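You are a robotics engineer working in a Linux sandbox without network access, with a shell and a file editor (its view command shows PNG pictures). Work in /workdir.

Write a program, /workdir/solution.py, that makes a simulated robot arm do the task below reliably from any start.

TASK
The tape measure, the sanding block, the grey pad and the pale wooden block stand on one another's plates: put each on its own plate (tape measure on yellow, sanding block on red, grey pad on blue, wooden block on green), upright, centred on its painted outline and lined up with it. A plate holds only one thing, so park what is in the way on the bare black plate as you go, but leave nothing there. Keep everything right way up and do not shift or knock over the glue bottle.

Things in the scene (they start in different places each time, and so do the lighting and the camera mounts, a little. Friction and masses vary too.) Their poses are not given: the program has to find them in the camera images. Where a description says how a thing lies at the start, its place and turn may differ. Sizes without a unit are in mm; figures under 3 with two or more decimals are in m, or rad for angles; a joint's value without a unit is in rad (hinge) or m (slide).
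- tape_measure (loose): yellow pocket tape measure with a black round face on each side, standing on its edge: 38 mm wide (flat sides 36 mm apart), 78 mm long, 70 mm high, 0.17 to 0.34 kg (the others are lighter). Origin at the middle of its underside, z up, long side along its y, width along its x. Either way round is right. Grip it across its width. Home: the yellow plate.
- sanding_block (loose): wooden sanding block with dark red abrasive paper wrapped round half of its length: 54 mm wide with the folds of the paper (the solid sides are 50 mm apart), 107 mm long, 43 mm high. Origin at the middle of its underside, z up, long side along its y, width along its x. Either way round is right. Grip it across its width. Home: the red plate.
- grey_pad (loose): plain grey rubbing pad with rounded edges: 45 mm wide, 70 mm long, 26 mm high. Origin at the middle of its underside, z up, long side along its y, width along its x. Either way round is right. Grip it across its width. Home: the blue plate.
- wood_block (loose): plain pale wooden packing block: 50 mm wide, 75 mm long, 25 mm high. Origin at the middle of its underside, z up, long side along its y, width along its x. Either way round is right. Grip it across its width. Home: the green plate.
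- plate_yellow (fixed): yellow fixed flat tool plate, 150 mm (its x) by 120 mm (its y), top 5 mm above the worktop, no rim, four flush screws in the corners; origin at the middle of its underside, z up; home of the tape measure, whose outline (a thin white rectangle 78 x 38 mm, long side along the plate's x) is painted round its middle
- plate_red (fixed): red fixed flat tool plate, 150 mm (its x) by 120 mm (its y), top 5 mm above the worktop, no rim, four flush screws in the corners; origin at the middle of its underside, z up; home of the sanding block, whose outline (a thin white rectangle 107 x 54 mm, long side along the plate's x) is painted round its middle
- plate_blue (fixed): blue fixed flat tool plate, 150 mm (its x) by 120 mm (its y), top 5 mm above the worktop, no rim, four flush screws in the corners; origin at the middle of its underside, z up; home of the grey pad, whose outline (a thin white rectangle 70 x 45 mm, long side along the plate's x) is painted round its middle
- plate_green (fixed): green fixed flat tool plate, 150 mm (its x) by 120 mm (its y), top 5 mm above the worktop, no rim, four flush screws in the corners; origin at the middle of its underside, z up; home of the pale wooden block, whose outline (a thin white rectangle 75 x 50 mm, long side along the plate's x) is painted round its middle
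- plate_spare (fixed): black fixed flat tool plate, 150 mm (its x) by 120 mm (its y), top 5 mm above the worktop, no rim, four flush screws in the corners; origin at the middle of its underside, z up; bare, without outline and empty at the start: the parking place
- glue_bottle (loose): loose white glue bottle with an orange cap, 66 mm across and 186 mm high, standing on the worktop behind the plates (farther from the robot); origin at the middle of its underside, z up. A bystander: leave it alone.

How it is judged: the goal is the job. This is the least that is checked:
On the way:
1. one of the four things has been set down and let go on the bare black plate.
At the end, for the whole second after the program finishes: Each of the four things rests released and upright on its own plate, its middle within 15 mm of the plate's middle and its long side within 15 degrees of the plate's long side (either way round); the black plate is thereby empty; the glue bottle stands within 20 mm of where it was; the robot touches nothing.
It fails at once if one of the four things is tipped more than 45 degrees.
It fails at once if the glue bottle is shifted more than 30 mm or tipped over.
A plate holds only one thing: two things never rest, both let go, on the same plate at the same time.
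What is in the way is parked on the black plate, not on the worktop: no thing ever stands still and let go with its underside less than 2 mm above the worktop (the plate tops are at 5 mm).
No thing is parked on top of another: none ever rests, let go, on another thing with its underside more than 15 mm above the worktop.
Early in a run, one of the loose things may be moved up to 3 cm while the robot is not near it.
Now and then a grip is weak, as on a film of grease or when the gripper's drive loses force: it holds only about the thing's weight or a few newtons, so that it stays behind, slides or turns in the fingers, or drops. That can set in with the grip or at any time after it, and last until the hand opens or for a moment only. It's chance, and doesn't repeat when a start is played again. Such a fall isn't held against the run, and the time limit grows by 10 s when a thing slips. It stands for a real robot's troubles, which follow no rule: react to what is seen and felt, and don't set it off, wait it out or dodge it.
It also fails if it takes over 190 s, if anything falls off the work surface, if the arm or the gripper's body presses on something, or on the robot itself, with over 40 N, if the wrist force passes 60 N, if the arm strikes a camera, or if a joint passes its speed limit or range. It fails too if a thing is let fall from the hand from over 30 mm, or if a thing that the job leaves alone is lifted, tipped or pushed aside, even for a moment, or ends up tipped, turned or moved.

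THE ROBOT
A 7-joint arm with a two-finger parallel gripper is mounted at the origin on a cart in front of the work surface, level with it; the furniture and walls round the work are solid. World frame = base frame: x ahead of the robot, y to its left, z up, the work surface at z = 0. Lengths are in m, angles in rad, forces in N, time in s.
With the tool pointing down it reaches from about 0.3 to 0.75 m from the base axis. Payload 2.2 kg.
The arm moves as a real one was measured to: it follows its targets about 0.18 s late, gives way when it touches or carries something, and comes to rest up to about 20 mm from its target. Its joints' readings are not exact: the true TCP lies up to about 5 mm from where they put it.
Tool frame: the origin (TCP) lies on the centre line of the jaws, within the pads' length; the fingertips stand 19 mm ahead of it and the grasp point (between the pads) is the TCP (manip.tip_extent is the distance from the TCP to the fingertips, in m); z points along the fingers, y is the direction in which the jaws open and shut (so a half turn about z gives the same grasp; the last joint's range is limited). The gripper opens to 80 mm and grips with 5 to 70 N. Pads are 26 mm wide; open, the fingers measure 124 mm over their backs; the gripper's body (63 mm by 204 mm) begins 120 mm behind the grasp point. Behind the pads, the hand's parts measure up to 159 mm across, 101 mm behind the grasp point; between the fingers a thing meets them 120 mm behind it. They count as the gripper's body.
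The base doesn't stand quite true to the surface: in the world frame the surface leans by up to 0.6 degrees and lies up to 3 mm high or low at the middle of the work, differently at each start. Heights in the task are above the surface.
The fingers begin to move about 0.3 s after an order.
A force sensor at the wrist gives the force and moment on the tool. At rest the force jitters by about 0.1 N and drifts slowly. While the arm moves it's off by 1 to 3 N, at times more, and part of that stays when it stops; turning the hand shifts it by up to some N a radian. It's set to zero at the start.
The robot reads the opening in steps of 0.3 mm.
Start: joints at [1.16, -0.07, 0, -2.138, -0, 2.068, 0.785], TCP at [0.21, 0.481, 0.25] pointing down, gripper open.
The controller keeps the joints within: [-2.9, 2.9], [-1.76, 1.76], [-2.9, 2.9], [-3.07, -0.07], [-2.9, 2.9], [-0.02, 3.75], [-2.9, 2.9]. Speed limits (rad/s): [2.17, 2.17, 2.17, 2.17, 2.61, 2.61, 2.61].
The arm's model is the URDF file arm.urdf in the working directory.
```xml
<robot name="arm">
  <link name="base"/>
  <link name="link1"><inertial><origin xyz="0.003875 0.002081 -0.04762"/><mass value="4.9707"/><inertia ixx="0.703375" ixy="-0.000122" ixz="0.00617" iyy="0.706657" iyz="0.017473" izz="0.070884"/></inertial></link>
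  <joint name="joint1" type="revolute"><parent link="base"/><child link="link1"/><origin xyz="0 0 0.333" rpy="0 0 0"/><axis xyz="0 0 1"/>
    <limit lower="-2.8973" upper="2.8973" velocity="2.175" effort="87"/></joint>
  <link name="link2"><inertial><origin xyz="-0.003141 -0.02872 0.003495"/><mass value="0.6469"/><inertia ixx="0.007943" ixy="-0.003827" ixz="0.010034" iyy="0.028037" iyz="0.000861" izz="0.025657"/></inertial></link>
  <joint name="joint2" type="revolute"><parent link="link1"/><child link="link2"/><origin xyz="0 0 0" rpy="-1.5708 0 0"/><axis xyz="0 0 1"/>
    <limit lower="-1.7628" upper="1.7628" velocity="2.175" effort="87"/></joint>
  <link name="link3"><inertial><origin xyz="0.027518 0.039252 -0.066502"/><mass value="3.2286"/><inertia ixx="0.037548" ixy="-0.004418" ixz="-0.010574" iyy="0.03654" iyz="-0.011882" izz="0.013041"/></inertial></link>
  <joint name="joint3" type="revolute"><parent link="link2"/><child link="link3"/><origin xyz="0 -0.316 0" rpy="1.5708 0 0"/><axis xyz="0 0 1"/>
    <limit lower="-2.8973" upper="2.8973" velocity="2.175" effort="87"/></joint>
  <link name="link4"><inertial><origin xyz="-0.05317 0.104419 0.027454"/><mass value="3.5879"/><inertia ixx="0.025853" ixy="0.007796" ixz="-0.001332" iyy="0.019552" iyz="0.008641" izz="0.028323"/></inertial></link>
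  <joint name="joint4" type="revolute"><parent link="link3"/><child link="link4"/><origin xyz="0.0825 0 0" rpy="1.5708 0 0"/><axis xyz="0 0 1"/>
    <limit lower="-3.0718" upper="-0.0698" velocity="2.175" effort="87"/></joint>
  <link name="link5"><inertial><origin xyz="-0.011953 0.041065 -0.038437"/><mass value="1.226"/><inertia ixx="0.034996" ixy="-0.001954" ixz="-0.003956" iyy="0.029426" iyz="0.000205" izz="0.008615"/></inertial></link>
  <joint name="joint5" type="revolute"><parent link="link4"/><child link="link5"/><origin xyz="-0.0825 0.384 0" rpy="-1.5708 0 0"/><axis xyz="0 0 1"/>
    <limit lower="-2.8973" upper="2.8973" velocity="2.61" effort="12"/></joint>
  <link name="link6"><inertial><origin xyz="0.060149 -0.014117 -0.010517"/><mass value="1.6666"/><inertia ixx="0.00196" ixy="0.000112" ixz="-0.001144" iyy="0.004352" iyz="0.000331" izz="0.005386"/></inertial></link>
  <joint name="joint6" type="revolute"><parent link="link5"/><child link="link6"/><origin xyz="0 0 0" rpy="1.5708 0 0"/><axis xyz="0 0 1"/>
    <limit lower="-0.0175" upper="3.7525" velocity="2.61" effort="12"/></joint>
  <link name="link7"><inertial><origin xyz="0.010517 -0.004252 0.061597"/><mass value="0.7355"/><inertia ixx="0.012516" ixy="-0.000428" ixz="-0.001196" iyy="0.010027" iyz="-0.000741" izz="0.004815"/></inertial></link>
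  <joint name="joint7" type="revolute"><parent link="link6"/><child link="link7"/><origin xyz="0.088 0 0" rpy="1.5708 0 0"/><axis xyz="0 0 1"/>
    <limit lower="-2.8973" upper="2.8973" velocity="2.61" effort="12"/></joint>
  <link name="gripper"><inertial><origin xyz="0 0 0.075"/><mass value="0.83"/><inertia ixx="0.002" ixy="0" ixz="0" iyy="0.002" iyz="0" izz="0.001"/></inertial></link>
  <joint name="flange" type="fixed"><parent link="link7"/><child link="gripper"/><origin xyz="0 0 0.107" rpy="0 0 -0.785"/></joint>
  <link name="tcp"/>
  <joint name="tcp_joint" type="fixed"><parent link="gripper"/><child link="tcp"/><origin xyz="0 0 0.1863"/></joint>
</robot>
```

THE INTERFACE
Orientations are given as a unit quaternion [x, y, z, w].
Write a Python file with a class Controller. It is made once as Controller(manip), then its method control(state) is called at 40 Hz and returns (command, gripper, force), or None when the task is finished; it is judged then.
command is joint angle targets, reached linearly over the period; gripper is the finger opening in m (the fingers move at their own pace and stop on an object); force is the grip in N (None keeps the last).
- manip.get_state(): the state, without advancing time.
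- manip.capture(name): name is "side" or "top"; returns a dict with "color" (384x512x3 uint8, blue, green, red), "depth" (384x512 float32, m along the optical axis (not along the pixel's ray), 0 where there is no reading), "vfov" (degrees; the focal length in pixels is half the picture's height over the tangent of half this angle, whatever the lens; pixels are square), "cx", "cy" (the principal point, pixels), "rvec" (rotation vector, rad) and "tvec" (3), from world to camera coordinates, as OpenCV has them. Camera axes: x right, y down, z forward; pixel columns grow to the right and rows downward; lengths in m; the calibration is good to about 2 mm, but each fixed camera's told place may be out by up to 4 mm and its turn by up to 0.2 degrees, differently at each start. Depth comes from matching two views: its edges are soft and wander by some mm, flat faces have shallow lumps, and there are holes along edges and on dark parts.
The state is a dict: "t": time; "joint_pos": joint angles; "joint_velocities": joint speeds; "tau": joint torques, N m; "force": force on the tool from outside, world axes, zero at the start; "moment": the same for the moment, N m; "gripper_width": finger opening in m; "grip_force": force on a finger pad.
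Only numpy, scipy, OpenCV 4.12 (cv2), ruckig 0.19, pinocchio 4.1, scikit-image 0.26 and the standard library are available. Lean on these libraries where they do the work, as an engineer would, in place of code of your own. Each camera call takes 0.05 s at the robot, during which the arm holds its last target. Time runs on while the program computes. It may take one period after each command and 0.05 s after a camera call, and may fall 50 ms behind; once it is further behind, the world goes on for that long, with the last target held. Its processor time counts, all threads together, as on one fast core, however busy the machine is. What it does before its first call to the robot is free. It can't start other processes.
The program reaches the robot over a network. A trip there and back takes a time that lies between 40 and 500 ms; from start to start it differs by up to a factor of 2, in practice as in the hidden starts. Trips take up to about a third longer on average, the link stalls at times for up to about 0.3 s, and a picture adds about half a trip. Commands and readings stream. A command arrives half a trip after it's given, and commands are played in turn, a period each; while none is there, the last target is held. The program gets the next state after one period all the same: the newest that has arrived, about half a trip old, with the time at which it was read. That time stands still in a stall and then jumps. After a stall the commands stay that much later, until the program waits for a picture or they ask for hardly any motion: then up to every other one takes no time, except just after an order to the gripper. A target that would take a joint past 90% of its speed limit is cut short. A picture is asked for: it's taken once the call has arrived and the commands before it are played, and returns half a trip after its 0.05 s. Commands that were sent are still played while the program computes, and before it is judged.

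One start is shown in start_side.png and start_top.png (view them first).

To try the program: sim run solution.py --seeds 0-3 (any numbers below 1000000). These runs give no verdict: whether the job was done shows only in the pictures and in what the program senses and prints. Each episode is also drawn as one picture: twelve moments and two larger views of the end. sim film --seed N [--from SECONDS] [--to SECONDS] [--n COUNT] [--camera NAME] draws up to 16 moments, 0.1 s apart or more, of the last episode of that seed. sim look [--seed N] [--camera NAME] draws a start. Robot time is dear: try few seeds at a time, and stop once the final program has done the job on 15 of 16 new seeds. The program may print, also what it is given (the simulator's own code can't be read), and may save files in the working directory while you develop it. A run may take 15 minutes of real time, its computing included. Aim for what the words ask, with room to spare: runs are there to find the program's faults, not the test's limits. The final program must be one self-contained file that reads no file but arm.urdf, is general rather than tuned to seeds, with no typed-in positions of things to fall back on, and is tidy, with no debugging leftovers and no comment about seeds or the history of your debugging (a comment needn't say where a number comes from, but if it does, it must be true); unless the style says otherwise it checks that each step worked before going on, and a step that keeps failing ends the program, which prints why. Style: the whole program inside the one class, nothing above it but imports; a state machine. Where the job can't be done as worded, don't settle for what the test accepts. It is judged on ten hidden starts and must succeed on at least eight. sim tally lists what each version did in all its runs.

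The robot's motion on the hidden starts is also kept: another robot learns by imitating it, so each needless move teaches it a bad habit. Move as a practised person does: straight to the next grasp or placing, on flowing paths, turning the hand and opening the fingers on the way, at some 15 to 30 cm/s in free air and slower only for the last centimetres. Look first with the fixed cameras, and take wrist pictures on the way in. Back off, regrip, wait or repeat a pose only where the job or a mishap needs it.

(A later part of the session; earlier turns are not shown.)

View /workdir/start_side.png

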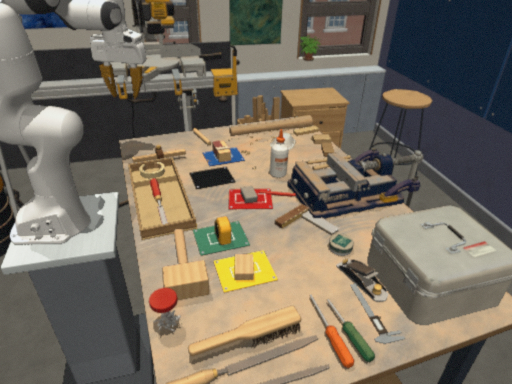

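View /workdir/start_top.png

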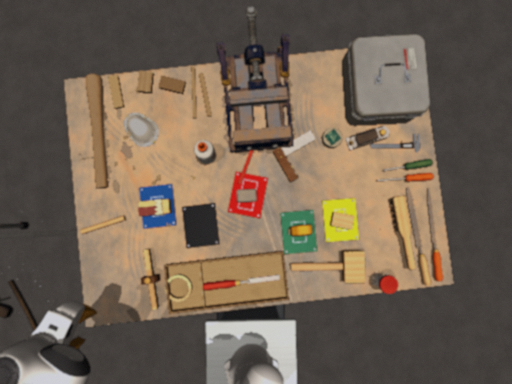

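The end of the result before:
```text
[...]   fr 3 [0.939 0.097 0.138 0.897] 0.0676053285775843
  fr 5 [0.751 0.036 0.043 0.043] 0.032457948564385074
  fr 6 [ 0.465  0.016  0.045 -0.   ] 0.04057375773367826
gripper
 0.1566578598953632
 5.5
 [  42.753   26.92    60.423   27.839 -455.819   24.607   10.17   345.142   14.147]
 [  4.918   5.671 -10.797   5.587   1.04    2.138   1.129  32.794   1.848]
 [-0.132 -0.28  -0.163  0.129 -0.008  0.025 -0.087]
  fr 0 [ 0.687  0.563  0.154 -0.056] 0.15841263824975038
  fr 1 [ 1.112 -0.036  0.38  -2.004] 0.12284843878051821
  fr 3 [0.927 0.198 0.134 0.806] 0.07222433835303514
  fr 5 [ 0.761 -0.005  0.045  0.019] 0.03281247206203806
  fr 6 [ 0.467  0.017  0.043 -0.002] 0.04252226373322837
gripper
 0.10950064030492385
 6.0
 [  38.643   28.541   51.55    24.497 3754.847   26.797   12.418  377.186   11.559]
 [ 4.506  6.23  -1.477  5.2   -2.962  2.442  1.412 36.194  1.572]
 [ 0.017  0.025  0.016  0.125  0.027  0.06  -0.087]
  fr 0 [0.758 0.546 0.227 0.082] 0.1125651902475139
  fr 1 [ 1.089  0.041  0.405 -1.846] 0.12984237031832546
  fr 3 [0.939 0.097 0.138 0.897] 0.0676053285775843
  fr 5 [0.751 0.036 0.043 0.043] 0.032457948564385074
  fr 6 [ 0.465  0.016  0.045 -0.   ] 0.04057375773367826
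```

```bash
cd /workdir; sim look --seed 3 --camera side; sim look --seed 3 --camera foo; python3 -c "
import cv2,glob
for f in glob.glob('pics/*'): print(f,cv2.imread(f).shape)
a=cv2.imread('pics/film_28_0.png')
b=cv2.imread('pics/film_28_1.png')
r=lambda x:cv2.resize(x,None,fx=5,fy=5,interpolation=cv2.INTER_CUBIC)
cv2.imwrite('a.png',cv2.vconcat([r(a[830:970,150:450]),r(b[830:970,150:450])]))
cv2.imwrite('b.png',cv2.hconcat([r(a[810:1040,830:970]),r(b[810:1040,830:970])]))
"
```

View /workdir/a.png

View /workdir/b.png

```text
picture: /workdir/pics/look_1.png
pics/film_28_0.png (1125, 1200, 3)
pics/look_1.png (384, 512, 3)
pics/film_28_1.png (1125, 1200, 3)
refused: cameras: side, top
```

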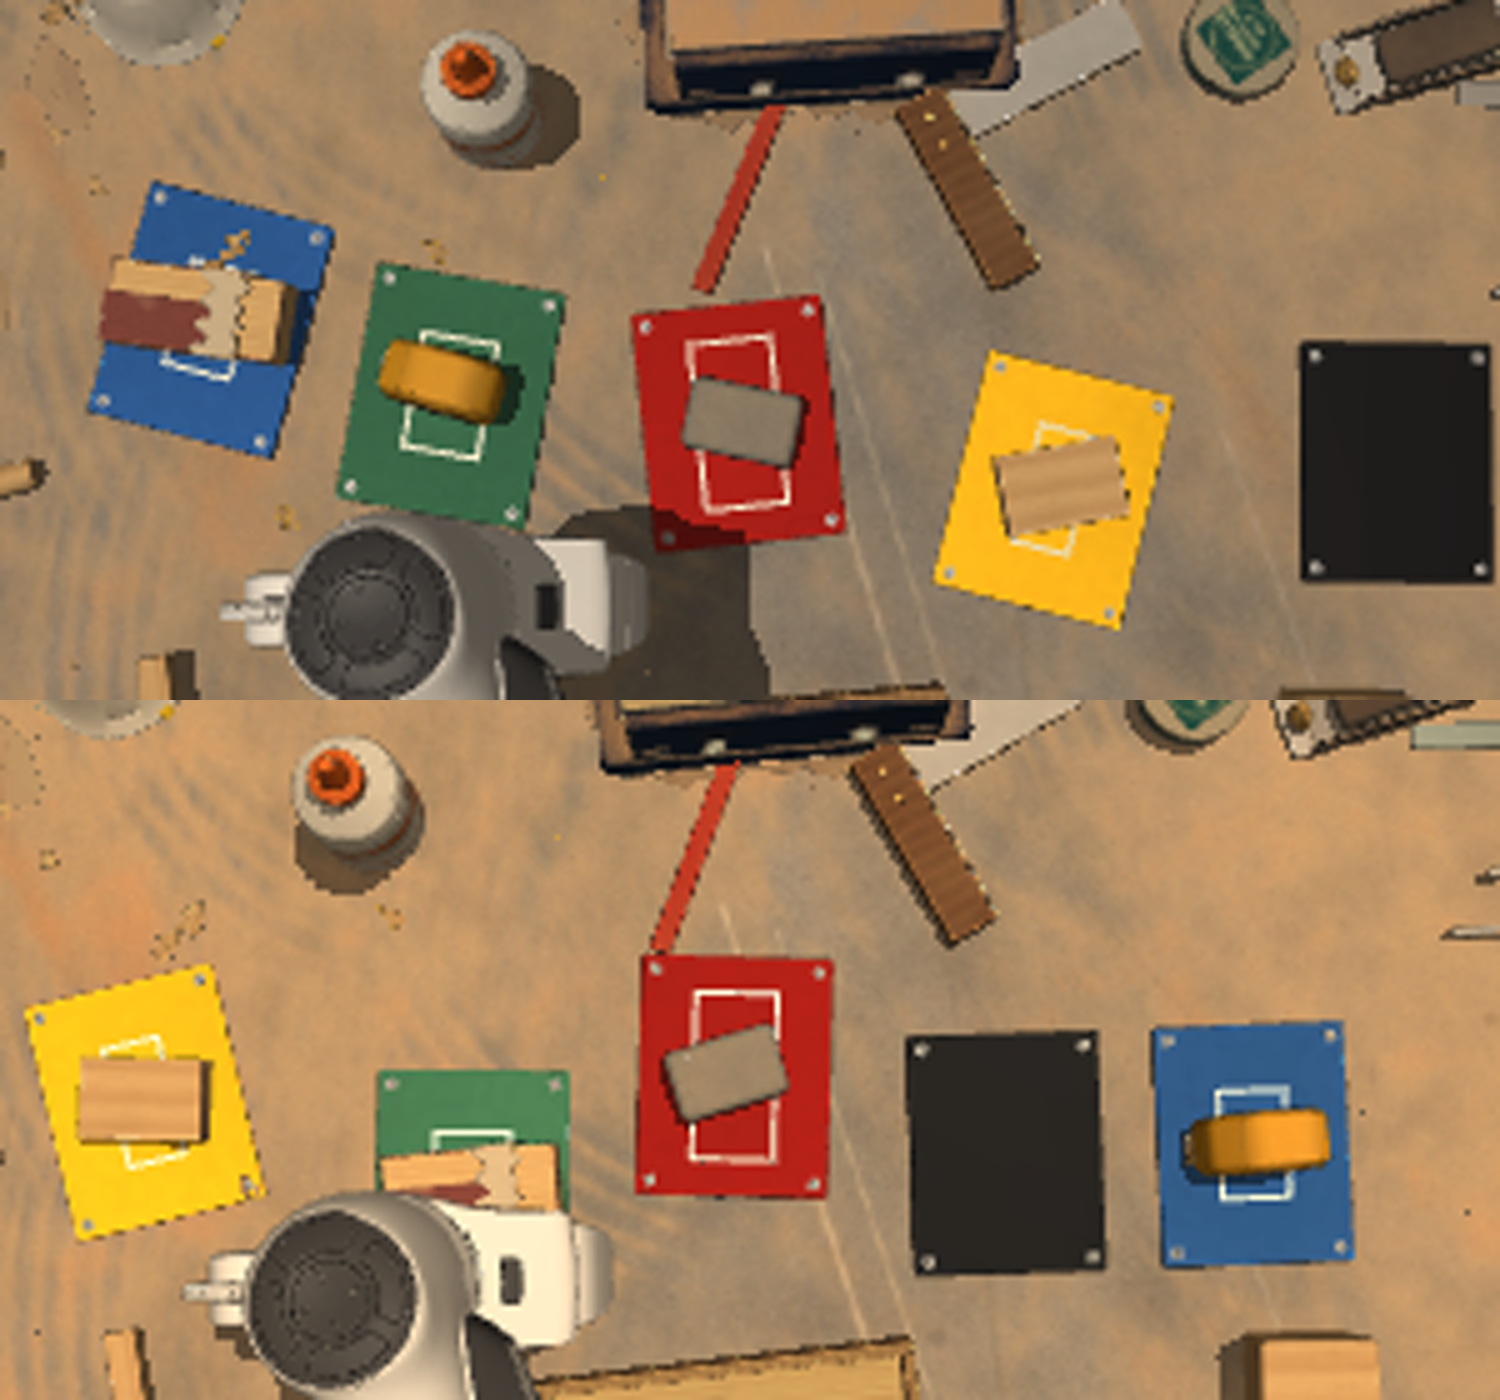

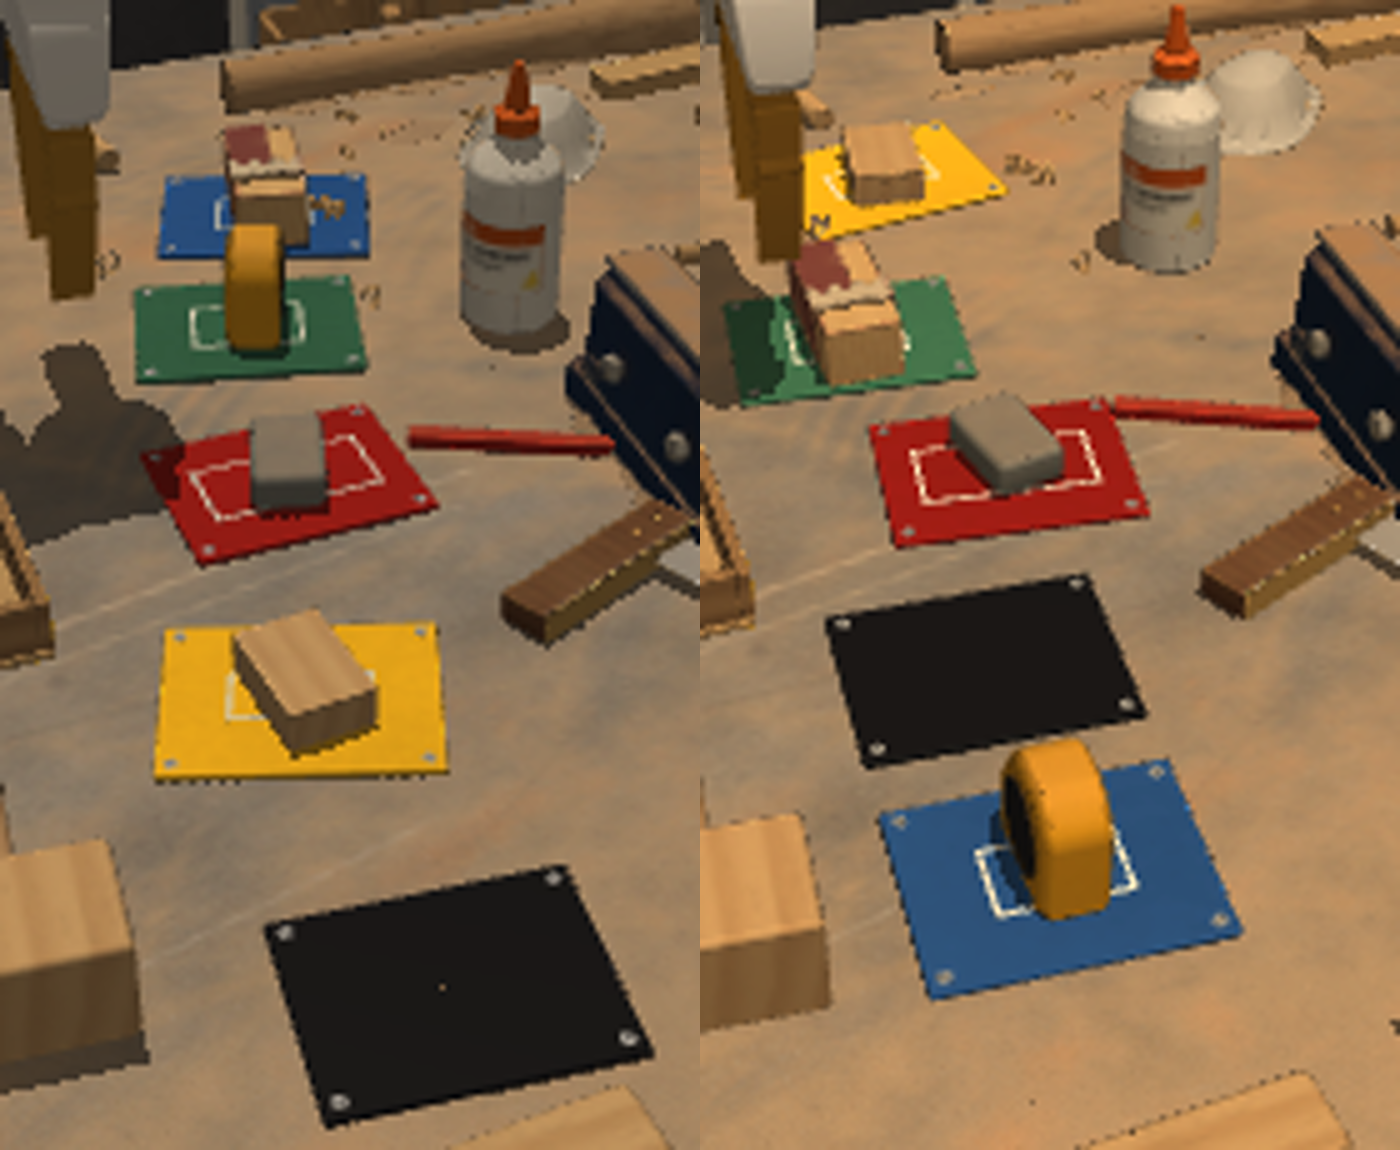

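```bash
cd /workdir; cat > solution.py <<'E'
from collections import deque
from itertools import product
from types import SimpleNamespace

import cv2
import numpy as np
import pinocchio as pin
from ruckig import InputParameter, Ruckig, Trajectory


class Controller:
    """Puts four things on their own plates, parking on the black plate what is in the way.

    A state machine: each `_state_*` method runs once a period and returns the next state's
    name, or None to stay. One transfer is

        choose -> approach [-> peek -> approach] -> grip -> carry -> touch_down -> release

    A mishap leads through `back_off` and `search` to `choose` again. When nothing is left to
    move, `withdraw` and `inspect` confirm the result.

    Things and plates have poses (x, y, angle of the long side) in the top camera's frame, with
    heights counted from the worktop. Hand poses are (x, y, z, yaw) in the frame of the joint
    readings, pointing down, the jaws closing across the yaw direction.
    """

    DT = 0.025

    # jaw: opening when gripped; grip_z: height of the TCP above the thing's underside.
    THINGS = {
        "tape measure": dict(size=(0.078, 0.038, 0.070), jaw=0.036, grip_z=0.046, mass=0.25, home="yellow"),
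        "sanding block": dict(size=(0.107, 0.052, 0.043), jaw=0.050, grip_z=0.034, mass=0.12, home="red"),
        "grey pad": dict(size=(0.070, 0.045, 0.026), jaw=0.045, grip_z=0.026, mass=0.06, home="blue"),
        "wooden block": dict(size=(0.075, 0.050, 0.025), jaw=0.050, grip_z=0.026, mass=0.06, home="green"),
    }
    PARKING = "black"
    PLATE = (0.150, 0.120, 0.005)
    BOTTLE_PROFILE = ((0.033, 0.135), (0.016, 0.165), (0.008, 0.186))  # radius, height
    # Boxes of the hand: half thickness, half span along the jaws, underside above the TCP.
    HAND_BODY = ((0.032, 0.080, 0.101), (0.032, 0.102, 0.120))
    FINGERS = (0.013, 0.062)

    OPEN = 0.080
    GRIP_FORCE = 40.0
    SIDE_MARGIN = 0.012
    TOP_MARGIN = 0.018
    HOME_TOLERANCE = (0.009, np.radians(8))
    MAX_ATTEMPTS = 5
    EARLY = 12.0  # until this time a thing gets a last look on the way in

    # Limits: speed, acceleration, jerk.
    TRAVEL = (0.30, 0.8, 4.0)
    TURN = (1.4, 4.0, 20.0)
    RISE = (0.22, 0.9, 6.0)
    SINK = (0.18, 0.5, 2.5)
    CREEP_SPEED = 0.025
    CREEP_HEIGHT = 0.005

    # The arm's servo: springs and dampers at the joints and at the flange, and joint friction.
    JOINT_STIFFNESS = np.array([40.0, 30, 50, 25, 35, 25, 10])
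    JOINT_DAMPING = np.array([4.5, 6, 5, 5, 3, 2, 1])
    FLANGE_STIFFNESS = np.array([400.0, 400, 400, 15, 15, 15])
    FLANGE_DAMPING = np.array([37.0, 37, 37, 2, 2, 2])
    FRICTION = np.array([0.65, 1.0, 0, 0.85, 0, 0.68, 0.42])
    TORQUE_BIAS = np.array([0, -1.9, 0, 0.85, 0, 0, 0])
    TRIM_GAIN = 2.0

    def __init__(self, manip):
        self.manip = manip
        self.tip = manip.tip_extent
        self.model = pin.buildModelFromUrdf("arm.urdf")
        self.data = self.model.createData()
        self.tcp_frame = self.model.getFrameId("tcp")
        self.flange_frame = self.model.getFrameId("gripper")
        self.things = {
            name: SimpleNamespace(name=name, pose=None, seen=False, attempts=0, placing=None, **spec)
            for name, spec in self.THINGS.items()
        }
        self.plates = {}
        self.mounts = {}  # per camera: the transform from told world to worktop coordinates
        self.surface = self.clutter = self.bottle = None
        self.hand_offset = np.zeros(2)  # joint-reading frame minus top-camera frame
        self.hand_offset_cov = np.eye(2) * 0.004**2

        self.reading = self.hand = self.fresh = None
        self.forces = deque(maxlen=4)
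        self.rest_force = 0.0
        self.goal = self.q = None
        self.velocity, self.dq = np.zeros(4), np.zeros(7)
        self.path = deque()
        self.history = deque(maxlen=18)
        self.trim = np.zeros(6)
        self.load = self.load_goal = 0.0
        self.opening = self.OPEN

        self.job = None
        self.state, self.ticks, self.since = "survey", 0, 0.0
        self.failed_looks = 0

    def control(self, state):
        self._sense(state)
        while True:
            following = getattr(self, "_state_" + self.state)()
            if following is None:
                break
            if following == "finished":
                return None
            self.state, self.ticks, self.since = following, 0, self.reading["t"]
        self.ticks += 1
        return self._servo(), self.opening, self.GRIP_FORCE

    #STATES

    # ------------------------------------------------------------------ seeing

    def _view(self, camera, picture):
        """A picture with its points in worktop coordinates."""
        rotation = cv2.Rodrigues(np.asarray(picture["rvec"], float))[0]
        eye = pin.SE3(rotation, np.asarray(picture["tvec"], float)).inverse()
        eye = self.mounts.get(camera, pin.SE3.Identity()) * eye
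        depth = picture["depth"]
        rows, cols = depth.shape
        focal = rows / 2 / np.tan(np.radians(picture["vfov"]) / 2)
        centre = np.array([picture["cx"], picture["cy"]])
        u = (np.arange(cols, dtype=np.float32) - np.float32(centre[0])) / np.float32(focal)
        v = (np.arange(rows, dtype=np.float32) - np.float32(centre[1])) / np.float32(focal)
        points = cv2.transform(cv2.merge([u * depth, v[:, None] * depth, depth]), eye.homogeneous[:3])
        points[depth <= 0] = np.nan
        return SimpleNamespace(camera=camera, color=picture["color"], depth=depth, points=points,
                               rotation=eye.rotation.copy(), origin=eye.translation.copy(),
                               focal=focal, centre=centre)

    @staticmethod
    def _project(view, points):
        """Pixels and depths of points."""
        local = (points - view.origin) @ view.rotation
        return local[:, :2] / local[:, 2:] * view.focal + view.centre, local[:, 2]

    @staticmethod
    def _sample(image, pixels, interpolation=cv2.INTER_LINEAR):
        return cv2.remap(image, pixels.astype(np.float32), None, interpolation, borderMode=cv2.BORDER_REPLICATE)

    @staticmethod
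    def _in_reach(points):
        radius = np.hypot(points[..., 0], points[..., 1])
        return (points[..., 0] > 0.2) & (radius > 0.28) & (radius < 0.85)

    def _level(self, view):
        """The worktop's plane z = a x + b y + c, fitted to the bare wood within reach."""
        points = view.points[::2, ::2]
        hue, saturation, _ = cv2.split(cv2.cvtColor(view.color[::2, ::2], cv2.COLOR_BGR2HSV))
        bare = (hue > 6) & (hue < 28) & (saturation > 30) & (saturation < 150)
        points = points[bare & self._in_reach(points) & (np.abs(points[..., 2]) < 0.02)].astype(float)
        design = np.c_[points[:, :2], np.ones(len(points))]
        keep = np.ones(len(points), bool)
        for band in (0.010, 0.006, 0.005, 0.005):
            plane = np.linalg.lstsq(design[keep], points[keep, 2], rcond=None)[0]
            keep = np.abs(design @ plane - points[:, 2]) < band
        pivot = points[keep].mean(axis=0)
        rotation = pin.exp3(np.array([-plane[1], plane[0], 0.0]))
        self.mounts[view.camera] = pin.SE3(rotation, pivot * [1, 1, 0] - rotation @ pivot)
        return plane

    @staticmethod
    def _match_rectangle(evidence, cell, size, reach):
        """Best fit of a rectangle to a square map (+1 part of it, -1 not, 0 unknown).

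        Returns its pose relative to the map's middle and the mean evidence inside and round it.
        """
        rim = 0.012
        half = int(np.ceil(np.hypot(size[0] / 2 + rim, size[1] / 2 + rim) / cell))
        x, y = np.mgrid[-half:half + 1, -half:half + 1].astype(np.float32) * np.float32(cell)
        middle, steps = len(evidence) // 2, int(reach / cell)
        window = slice(middle - steps - half, middle + steps + half + 1)
        evidence = np.ascontiguousarray(evidence[window, window])
        best = (-np.inf,)
        for angle in np.radians(np.arange(-90, 90, 7.5)):
            c, s = float(np.cos(angle)), float(np.sin(angle))
            outside = np.maximum(np.abs(c * x + s * y) - size[0] / 2, np.abs(c * y - s * x) - size[1] / 2)
            inner = np.clip(0.5 - outside / cell, 0, 1)
            ring = np.clip(0.5 - (outside - rim) / cell, 0, 1) - inner
            _, score, _, (j, i) = cv2.minMaxLoc(cv2.matchTemplate(evidence, inner - ring, cv2.TM_CCORR))
            if score > best[0]:
                best = (score, i, j, angle, inner, ring)
        _, i, j, angle, inner, ring = best
        patch = evidence[i:i + len(x), j:j + len(x)]
        pose = np.array([(i - steps) * cell, (j - steps) * cell, angle])
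        return pose, np.average(patch, weights=inner), np.average(patch, weights=ring)

    @staticmethod
    def _placed(local, pose):
        """Points of a body at a pose."""
        c, s = np.cos(pose[2]), np.sin(pose[2])
        return local @ np.array([[c, s, 0], [-s, c, 0], [0, 0, 1]]) + [pose[0], pose[1], 0]

    def _fit_outline(self, view, corners, pose):
        """Refines the pose of a convex body until its silhouette lies on the colour edges."""
        image = view.color
        start, pose = pose, pose.copy()
        offsets = np.arange(-4.0, 4.01, 0.25)
        for spread in (2.0, 1.2, 0.8):
            pixels, _ = self._project(view, self._placed(corners, pose))
            hull = cv2.convexHull(pixels.astype(np.float32), returnPoints=False).ravel()
            local, normals = [], []
            for a, b in zip(hull, np.roll(hull, -1)):
                edge = pixels[b] - pixels[a]
                length = np.linalg.norm(edge)
                count = int(round(length))
                if count:
                    local.append(corners[a] + np.outer((np.arange(count) + 0.5) / count, corners[b] - corners[a]))
                    normals.append(np.tile([edge[1] / length, -edge[0] / length], (count, 1)))
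            local, normals = np.vstack(local), np.vstack(normals)
            pixels, depths = self._project(view, self._placed(local, pose))
            across = pixels[:, None] + normals[:, None] * offsets[:, None]
            profile = self._sample(image, across, cv2.INTER_CUBIC).astype(float)
            contrast = np.linalg.norm(profile[:, 6:] - profile[:, :-6], axis=2)
            peak = np.argmax(contrast * np.exp(-0.5 * (offsets[3:-3] / (1.5 * spread)) ** 2), axis=1)
            shift = offsets[3:-3][peak]
            seen = self._sample(view.depth, pixels[:, None], cv2.INTER_NEAREST)[:, 0]
            hidden = (seen > 0) & (seen < depths - 0.035)
            weight = np.minimum(contrast[np.arange(len(peak)), peak] / 40, 1) ** 2 * ~hidden
            jacobian = np.column_stack([
                np.sum((self._project(view, self._placed(local, pose + step))[0] - pixels) * normals, axis=1)
                for step in np.eye(3) * 1e-4]) / 1e-4
            prior = np.diag(1 / np.array([0.004, 0.004, 0.12]) ** 2)
            step = np.zeros(3)
            for _ in range(4):
                weighted = jacobian.T * weight / (1 + ((shift - jacobian @ step) / (0.6 * spread)) ** 2)
                step = np.linalg.solve(weighted @ jacobian + prior, weighted @ shift + prior @ (start - pose))
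            pose += step
        return pose

    def _find_plates(self, view):
        """The plates that are seen, by colour, in a picture rectified to their tops."""
        cell, count = 0.004, 401
        x, y = np.mgrid[:count, :count] * cell
        grid = np.dstack([x - 0.3, y - 0.8, np.full_like(x, self.PLATE[2])])
        pixels = self._project(view, grid.reshape(-1, 3))[0].reshape(count, count, 2)
        hue, saturation, value = cv2.split(cv2.cvtColor(self._sample(view.color, pixels), cv2.COLOR_BGR2HSV))
        height = self._sample(view.points[..., 2].copy(), pixels, cv2.INTER_NEAREST)
        raised = height > 0.018
        flat = self._in_reach(grid) & ~raised & ~(height < -0.02)
        wood = np.median(value[flat])
        colours = {
            "yellow": (hue > 17) & (hue < 42) & (saturation > 160),
            "red": ((hue < 7) | (hue > 170)) & (saturation > 150),
            "blue": (hue > 95) & (hue < 125) & (saturation > 100),
            "green": (hue > 50) & (hue < 92) & (saturation > 60),
            "black": (value < 0.55 * wood) & ((saturation < 85) | (value < 0.3 * wood)),
        }
        corners = np.array(list(product((-0.5, 0.5), (-0.5, 0.5), (1.0,)))) * self.PLATE
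        plates = {}
        for name, colour in colours.items():
            evidence = np.where(colour & flat, 1, np.where(raised, 0, -1)).astype(np.float32)
            j, i = cv2.minMaxLoc(cv2.blur(evidence, (33, 33)))[3]
            patch = cv2.getRectSubPix(evidence, (81, 81), (j, i))
            pose, inside, _ = self._match_rectangle(patch, cell, self.PLATE, 0.03)
            if inside > 0.25:
                plates[name] = self._fit_outline(view, corners, pose + [*grid[i, j, :2], 0])
        return plates

    def _corners(self, thing, base):
        """Corners of a thing's convex shape, standing at a height."""
        length, width, height = thing.size
        if thing.name == "tape measure":
            arc = np.linspace(0, np.pi, 9)
            profile = [(-0.5, 0), (0.5, 0), *zip(0.5 * np.cos(arc), 0.5 + 0.5 * np.sin(arc))]
            length, width = length - 0.005, width - 0.004  # the hook and the round faces stick out
        else:
            profile = product((-0.5, 0.5), (0, 1))
        return np.array([(u * length, side * width, base + w * height) for u, w in profile for side in (-0.5, 0.5)])

    def _base(self, pose):
        """Height of what a thing at this pose stands on."""
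        return self.PLATE[2] if self._plate_under(pose, 0.01) else 0.0

    def _locate(self, view, thing, near, reach):
        """The pose of a thing standing upright within reach of a place; None if not clearly seen."""
        cell, half = 0.003, reach + 0.085
        count = 2 * int(half / cell) + 1
        top = self.PLATE[2] + thing.size[2]
        box = np.array(list(product((-half, half), (-half, half), (0, top)))) + [near[0], near[1], 0]
        pixels, _ = self._project(view, box)
        (u0, v0), (u1, v1) = np.maximum(pixels.min(axis=0), 0).astype(int), pixels.max(axis=0).astype(int)
        points = view.points[v0:v1 + 1, u0:u1 + 1].reshape(-1, 3)
        points = points[points[:, 2] < top + 0.012]
        own = points[:, 2] > 0.6 * top
        for other in self.things.values():
            if other is not thing and other.pose is not None:
                own &= self._outside(points, other.pose, other.size) > 0.004
        index = np.round((points[:, :2] - near[:2]) / cell).astype(int) + count // 2
        on_map = np.all((index >= 0) & (index < count), axis=1)
        index = index[on_map] @ [count, 1]
        votes, density = (
            cv2.GaussianBlur(np.bincount(index, w, count**2).reshape(count, count).astype(np.float32), (0, 0), 0.9)
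            for w in (np.where(own[on_map], 1.0, -1.0), None))
        pose, inside, around = self._match_rectangle(votes / (density + 0.03), cell, thing.size, reach)
        pose[:2] += near[:2]
        heights = points[own & (self._outside(points, pose, thing.size) < 0), 2]
        if inside < 0.5 or around > 0 or abs(np.percentile(heights, 85) - top) > 0.009:
            return None
        return self._fit_outline(view, self._corners(thing, self._base(pose)), pose)

    def _identify(self, view):
        """The plate that each thing starts on: told apart by height, the two low ones by colour."""
        saturation = cv2.cvtColor(view.color, cv2.COLOR_BGR2HSV)[..., 1]
        raised = (view.points[..., 2] > 0.02) & (view.points[..., 2] < 0.09)
        points, saturation = view.points[raised], saturation[raised]
        found = []
        for name, plate in self.plates.items():
            over = self._outside(points, plate, self.PLATE) < -0.01
            if over.sum() > 60:
                found.append((np.percentile(points[over, 2], 75), np.median(saturation[over]), name))
        if len(found) != len(self.things):
            return {}
        found.sort(reverse=True)
        found[2:] = sorted(found[2:], key=lambda entry: entry[1])
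        return dict(zip(("tape measure", "sanding block", "grey pad", "wooden block"), (f[2] for f in found)))

    def _find_bottle(self, view):
        """The place of the orange cap; None if it is hidden."""
        at_cap = (view.points[..., 2] > 0.135) & (view.points[..., 2] < 0.195)
        if not at_cap.any():
            return None
        hue, saturation, _ = cv2.cvtColor(view.color[at_cap][None], cv2.COLOR_BGR2HSV)[0].T
        points = view.points[at_cap][(hue < 14) & (saturation > 150), :2]
        points = points[self._in_reach(points)]
        if self.bottle is not None:
            points = points[np.linalg.norm(points - self.bottle, axis=1) < 0.05]
        return np.median(points, axis=0).astype(float) if len(points) > 15 else None

    def _map_clutter(self, view):
        """Whatever else stands on the bench, as rows of (x, y, height), one per square centimetre."""
        robot = cv2.dilate((view.points[..., 2] > 0.21).astype(np.uint8), np.ones((7, 7), np.uint8))
        points = view.points[(view.points[..., 2] > 0.018) & self._in_reach(view.points) & (robot == 0)]
        points = points[np.linalg.norm(points[:, :2] - self.bottle, axis=1) > 0.05]
        for thing in self.things.values():
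            points = points[self._outside(points, thing.pose, thing.size) > 0.015]
        points = points[np.argsort(-points[:, 2])]
        first = np.unique(np.round(points[:, :2] / 0.01) @ [1000, 1], return_index=True)[1]
        return points[first].astype(float)

    def _survey(self):
        """Builds the model of the scene; returns what could not be found, if anything."""
        pictures = {camera: self.manip.capture(camera) for camera in ("top", "side")}
        self.mounts = {}
        planes = [self._level(self._view(*entry)) for entry in pictures.items()]
        top, side = (self._view(*entry) for entry in pictures.items())
        self.plates = self._find_plates(top)
        if len(self.plates) < len(self.things) + 1:
            return "all five plates"
        starts = self._identify(top)
        for thing in self.things.values():
            thing.pose = self._locate(top, thing, self.plates[starts[thing.name]], 0.045) if starts else None
            thing.seen = True
            if thing.pose is None:
                return "the " + thing.name
        self.bottle = self._find_bottle(top)
        if self.bottle is None:
            return "the glue bottle"
        self.clutter = self._map_clutter(top)

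        pairs = [(thing.pose, self._locate(side, thing, thing.pose, 0.02)) for thing in self.things.values()]
        shifts = [(a - b)[:2] for a, b in pairs if b is not None]
        if shifts:
            self.mounts["side"].translation += np.r_[np.median(shifts, axis=0), 0]
        # The cameras' height errors are as large as the worktop's own offset, so split the difference.
        self.surface = np.mean(planes, axis=0)
        middle = np.mean(list(self.plates.values()), axis=0)
        self.surface[2] -= 0.4 * self._worktop(middle)
        return None

    # ------------------------------------------------------------------ geometry

    def _worktop(self, place):
        return self.surface[:2] @ place[:2] + self.surface[2]

    @staticmethod
    def _turn(angle):
        """An angle reduced to within a quarter turn, either way round being the same."""
        return (angle + np.pi / 2) % np.pi - np.pi / 2

    @staticmethod
    def _outside(points, pose, size):
        """How far points lie outside a rectangle (negative within)."""
        x, y = points[..., 0] - pose[0], points[..., 1] - pose[1]
        c, s = np.cos(pose[2]), np.sin(pose[2])
        return np.maximum(np.abs(c * x + s * y) - size[0] / 2, np.abs(c * y - s * x) - size[1] / 2)

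    def _plate_under(self, pose, margin=0.0):
        name = min(self.plates, key=lambda n: self._outside(pose, self.plates[n], self.PLATE))
        return name if self._outside(pose, self.plates[name], self.PLATE) < margin else None
E
cat > tp.py <<'E'
import numpy as np,pickle,glob,cv2,time
from solution import Controller
np.set_printoptions(precision=1,suppress=True,linewidth=190)
class M:
    tip_extent=.019
    def capture(s,n): return s.d[n+'0']
def draw(c,v,im,k,x0,y0):
    for n,p in c.plates.items():
        P=c._project(v,c._placed(np.array([[-1,-1,1],[-1,1,1],[1,1,1],[1,-1,1]])*[.075,.06,.005],p))[0]
        cv2.polylines(im,[((P-[x0,y0]+.5)*k-.5).round().astype('i')],True,(255,255,255))
    for t in c.things.values():
        if t.pose is None: continue
        P=c._project(v,c._placed(c._corners(t,.005),t.pose))[0]
        cv2.polylines(im,[cv2.convexHull(((P-[x0,y0]+.5)*k-.5).round().astype('i'))],True,(255,0,255))
        cv2.putText(im,t.name[0],tuple(((P.mean(0)-[x0,y0])*k).astype(int)),0,.6,(255,255,0),2)
if __name__=='__main__':
  out=[]
  for f in sorted(glob.glob('data/[gh]*')):
    m=M();m.d=pickle.load(open(f,'rb'));c=Controller(m);t=time.process_time();r=c._survey();t=time.process_time()-t
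    v=c._view('top',m.d['top0']);s=c._view('side',m.d['side0'])
    im=cv2.resize(v.color[150:265,100:410],None,fx=3,fy=3,interpolation=cv2.INTER_CUBIC);draw(c,v,im,3,100,150);out.append(im)
    if r: print(f,'FAIL',r,list(c.plates));continue
    D=[];t1=time.process_time()
    for th in c.things.values():
        p=c._locate(s,th,th.pose,.045)
        D.append(None if p is None else np.r_[(p-th.pose)[:2]*1e3,np.degrees(c._turn(p[2]-th.pose[2]))])
    t1=(time.process_time()-t1)/4
    print('%.2f %.3f'%(t,t1),c.mounts['top'].act(np.array([.52,0,0]))[2:]*1e3,(c.mounts['side'].act(np.array([.52,0,0]))-[.52,0,0])*1e3,*D,'bottle %.0f %.0f'%(1e3*min(np.linalg.norm(c.bottle-p[:2]) for p in c.plates.values()),1e3*min(np.linalg.norm(c.bottle-p.pose[:2]) for p in c.things.values())))
  out+=[out[0]*0]*(-len(out)%10)
  for k in range(0,len(out),10): cv2.imwrite('t%d.png'%(k//10),np.vstack([np.hstack(out[i:i+2]) for i in range(k,k+10,2)]))
E
OMP_NUM_THREADS=1 python3 tp.py
```

```text
data/g00_961.pkl FAIL the tape measure ['yellow', 'red', 'blue', 'green', 'black']
1.09 0.078 [2.1] [-6.1  1.7  1.5] [  3.1   0.3 -12.1] [-2.  -4.7 -0.5] [-0.5  0.1  0.6] [-0.1  2.  -0.4] bottle 229 227
data/g02_959.pkl FAIL all five plates ['yellow', 'red', 'blue', 'black']
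data/g03_956.pkl FAIL the tape measure ['yellow', 'red', 'blue', 'green', 'black']
1.02 0.077 [0.9] [-2.4 -0.8 -4.7] None [ -5.4 -18.3  -1.2] [-0.   0.1  0.1] [ 4.4 18.7  0.7] bottle 178 174
data/g05_997.pkl FAIL the tape measure ['yellow', 'red', 'blue', 'green', 'black']
data/h1799219008030193220.pkl FAIL the tape measure ['yellow', 'red', 'blue', 'green', 'black']
1.02 0.080 [-3.3] [-1.9 -3.  -6.3] [ 0.2 -0.  -4. ] [-0.3  0.3 -2.3] [-0.8  2.3 -1.3] [ 1.2 -0.4  0.5] bottle 243 243
1.28 0.081 [2.6] [-2.4 -2.7 -1.7] None [-0.1 -1.1  0.4] None [-0.1  1.   1.2] bottle 216 304
data/h1799219008858353623.pkl FAIL the tape measure ['yellow', 'red', 'blue', 'green', 'black']
data/h1799219016185729770.pkl FAIL all five plates ['yellow', 'red', 'blue', 'black']
1.90 0.083 [8.5] [-6.4 -4.  -2.9] [-0.1  5.4 -5.2] [-1.  -1.3 -0.7] [1.1 1.2 1. ] [-0.9 -3.7  0.5] bottle 204 212
data/h1799219019662471594.pkl FAIL the tape measure ['yellow', 'red', 'blue', 'green', 'black']
1.64 0.107 [-4.3] [ 3.8 -2.4 -2. ] None [-0.   0.3  1.3] [ 0.8 -1.7 -1. ] [-1.6 -0.3  3.8] bottle 172 240
1.51 0.119 [-0.6] [1.2 4.1 0.3] None [ 0.5 -1.4 -0.5] [-0.9 -0.5 -1.8] [ 2.2  0.6 -2.4] bottle 224 223
data/h1799219031307287283.pkl FAIL the tape measure ['yellow', 'red', 'blue', 'green', 'black']
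1.16 0.084 [-1.8] [ 0.7 -0.4  2.3] [-0.3 -0.8 -2.1] [-0.3 -0.9 -2.1] [3.  7.6 0.1] [0.2 0.8 0.7] bottle 235 238
data/h1799219034724181175.pkl FAIL all five plates ['yellow', 'red', 'blue', 'black']
1.14 0.085 [0.5] [ 4.3 -1.4 -5.5] None [-0.7 -0.7  0.5] [ 1.8 -1.5 -0.9] [ 0.1  1.3 -1.1] bottle 191 181
data/h1799219041975181522.pkl FAIL the tape measure ['yellow', 'red', 'blue', 'green', 'black']
data/h1799219042724673180.pkl FAIL all five plates ['yellow', 'red', 'blue', 'green']
data/h1799219047150768323.pkl FAIL the tape measure ['yellow', 'red', 'blue', 'green', 'black']
1.71 0.117 [0.4] [ 1.2  1.2 -4.5] [ 1.  11.2  0.4] [-0.6 -0.2 -0.3] [-2.  -0.1 -5.5] [ 1.6 -1.  -3.5] bottle 199 198
1.43 0.081 [-1.5] [ 3.5  3.2 -7.4] None [-0.1  3.1  0.1] [-1.  -1.   0.2] [ 1.2 -0.  -0.4] bottle 217 237
1.11 0.079 [2.8] [-1.8  5.9  2.4] None [-3.3 -9.3 -2.9] [-0.1 -1.7 -0.9] [ 1.9 13.3  4.1] bottle 193 195
data/h1799219055667061264.pkl FAIL all five plates ['yellow', 'red', 'black']
```

```bash
cd /workdir; cat > tq.py <<'E'
from tp import *
import cProfile,pstats
fs=sorted(glob.glob('data/[gh]*'))
m=M();m.d=pickle.load(open(fs[1],'rb'));c=Controller(m);c._survey()
cProfile.run('c._survey()','prof');pstats.Stats('prof').sort_stats('tottime').print_stats(10)
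rows=[]
for f in fs:
    m=M();m.d=pickle.load(open(f,'rb'));c=Controller(m);r=c._survey()
    v=c._view('top',m.d['top0']);hsv=cv2.cvtColor(v.color,cv2.COLOR_BGR2HSV)
    s=''
    for n,p in c.plates.items():
        k=(c._outside(v.points,p,c.PLATE)<-.006)&(v.points[...,2]<.012);s+=' %s%s'%(n[:3],np.median(hsv[k],axis=0).astype(int))
    k=c._in_reach(v.points)&(abs(v.points[...,2])<.004)
    st=c._identify(v)
    if st:
        k2=(c._outside(v.points,c.plates[st['tape measure']],c.PLATE)<0)&(v.points[...,2]>.045);s+=' tape h85 %.0f'%(1e3*np.percentile(v.points[k2][:,2],85))
    print(s,np.median(hsv[k],axis=0))
E
OMP_NUM_THREADS=1 python3 tq.py
```

View /workdir/t0.png

```text
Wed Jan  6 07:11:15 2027    prof

         25650 function calls (25611 primitive calls) in 1.357 seconds

   Ordered by: internal time
   List reduced from 213 to 10 due to restriction <10>

   ncalls  tottime  percall  cumtime  percall filename:lineno(function)
      312    1.101    0.004    1.101    0.004 {matchTemplate}
       13    0.045    0.003    1.173    0.090 /workdir/solution.py:164(_match_rectangle)
       13    0.026    0.002    0.080    0.006 /workdir/solution.py:196(_fit_outline)
      204    0.014    0.000    0.014    0.000 /workdir/solution.py:133(_project)
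      317    0.009    0.000    0.009    0.000 {minMaxLoc}
       80    0.009    0.000    0.009    0.000 {remap}
        5    0.009    0.002    0.009    0.002 /workdir/solution.py:143(_in_reach)
        4    0.008    0.002    0.015    0.004 /workdir/solution.py:116(_view)
        1    0.007    0.007    0.548    0.548 /workdir/solution.py:233(_find_plates)


 yel[ 22 219 240] red[  1 220 187] blu[109 192 151] gre[ 72 123 129] bla[ 8 18 67] tape h85 73 [ 15.  93. 161.]
 yel[ 24 220 228] red[  1 224 162] blu[107 182 129] gre[ 66 121 115] bla[17 28 27] tape h85 74 [ 16. 114. 164.]
 yel[ 21 222 230] red[  1 225 192] blu[109 189 124] bla[15 31 56] [ 16. 103. 170.]
 yel[ 23 217 245] red[  1 221 179] blu[108 188 156] gre[ 70 126 104] bla[20 21 24] tape h85 75 [ 16.  97. 162.]
 yel[ 31 213 201] red[  1 222 194] blu[107 189 178] gre[ 69 122 127] bla[15 18 32] tape h85 74 [ 16.  98. 183.]
 yel[ 31 212 196] red[  1 226 189] blu[108 189 162] gre[ 69 125 134] bla[11 37 57] tape h85 74 [ 16. 108. 181.]
 yel[ 27 216 203] red[  1 224 196] blu[108 194 147] gre[ 72 128 120] bla[12 20 35] tape h85 72 [ 16.  99. 170.]
 yel[ 30 200 171] red[  2 211 168] blu[110 163 122] gre[ 71 108 120] bla[ 9 55 43] tape h85 76 [ 15.  93. 152.]
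 yel[ 31 213 207] red[  2 224 198] blu[107 187 136] gre[ 67 120 134] bla[12 45 55] tape h85 75 [ 16. 115. 190.]
 yel[ 27 219 184] red[  1 224 183] blu[108 193 147] gre[ 72 126  91] bla[10 19 40] tape h85 75 [ 15.  98. 151.]
 yel[ 26 208 238] red[  2 214 201] blu[109 159 153] bla[13 66 56] [ 15. 105. 176.]
 yel[ 21 222 223] red[  1 223 166] blu[109 189 127] gre[ 72 127  86] bla[135  23  20] tape h85 72 [ 15. 100. 154.]
 yel[ 28 214 211] red[  1 221 209] blu[108 192 158] gre[ 72 125 125] bla[10 17 48] tape h85 74 [ 16.  92. 169.]
 yel[ 22 212 226] red[  2 213 195] blu[110 167 145] gre[ 69 114 129] bla[12 47 54] tape h85 76 [ 16.  93. 160.]
 yel[ 23 218 240] red[  1 222 183] blu[108 185 140] gre[ 69 115 116] bla[10 19 40] tape h85 73 [ 15. 103. 176.]
 yel[ 31 213 205] red[  1 225 190] blu[108 194 167] gre[ 70 126 123] bla[75  8 35] tape h85 74 [ 16.  98. 178.]
 yel[ 30 199 195] red[  2 206 193] blu[109 160 149] gre[ 69 106 148] bla[13 47 71] tape h85 74 [ 16.  99. 181.]
 yel[ 24 215 190] red[  2 216 163] blu[108 151 103] bla[12 65 41] [ 15. 121. 151.]
 yel[ 23 218 234] red[  1 223 162] blu[108 188 118] gre[ 69 124 114] bla[15 22 38] tape h85 75 [ 16. 105. 159.]
 yel[ 24 219 214] red[  2 210 163] blu[108 180 149] gre[ 69 105 116] bla[12 68 48] tape h85 72 [ 15. 102. 159.]
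 yel[ 21 220 227] red[  2 203 160] blu[108 187 114] gre[ 72 125  84] tape h85 76 [ 16. 100. 145.]
 yel[ 24 208 201] red[  1 215 180] blu[111 153 143] gre[ 67 104 121] bla[15 14 38] tape h85 72 [ 15.  93. 157.]
 yel[ 28 215 202] red[  1 221 201] blu[107 188 139] gre[ 68 121 123] bla[ 9 32 50] tape h85 74 [ 15. 104. 186.]
 yel[ 20 224 217] red[  1 226 149] blu[107 185 107] gre[ 68 120 102] bla[30 26 20] tape h85 75 [ 15. 115. 139.]
 yel[ 30 204 170] red[  1 212 169] blu[108 194 151] gre[ 67  88 113] bla[11 44 50] tape h85 75 [ 16.  91. 164.]
 yel[ 20 211 204] red[  2 206 167] bla[12 83 43] [ 15. 102. 165.]
```

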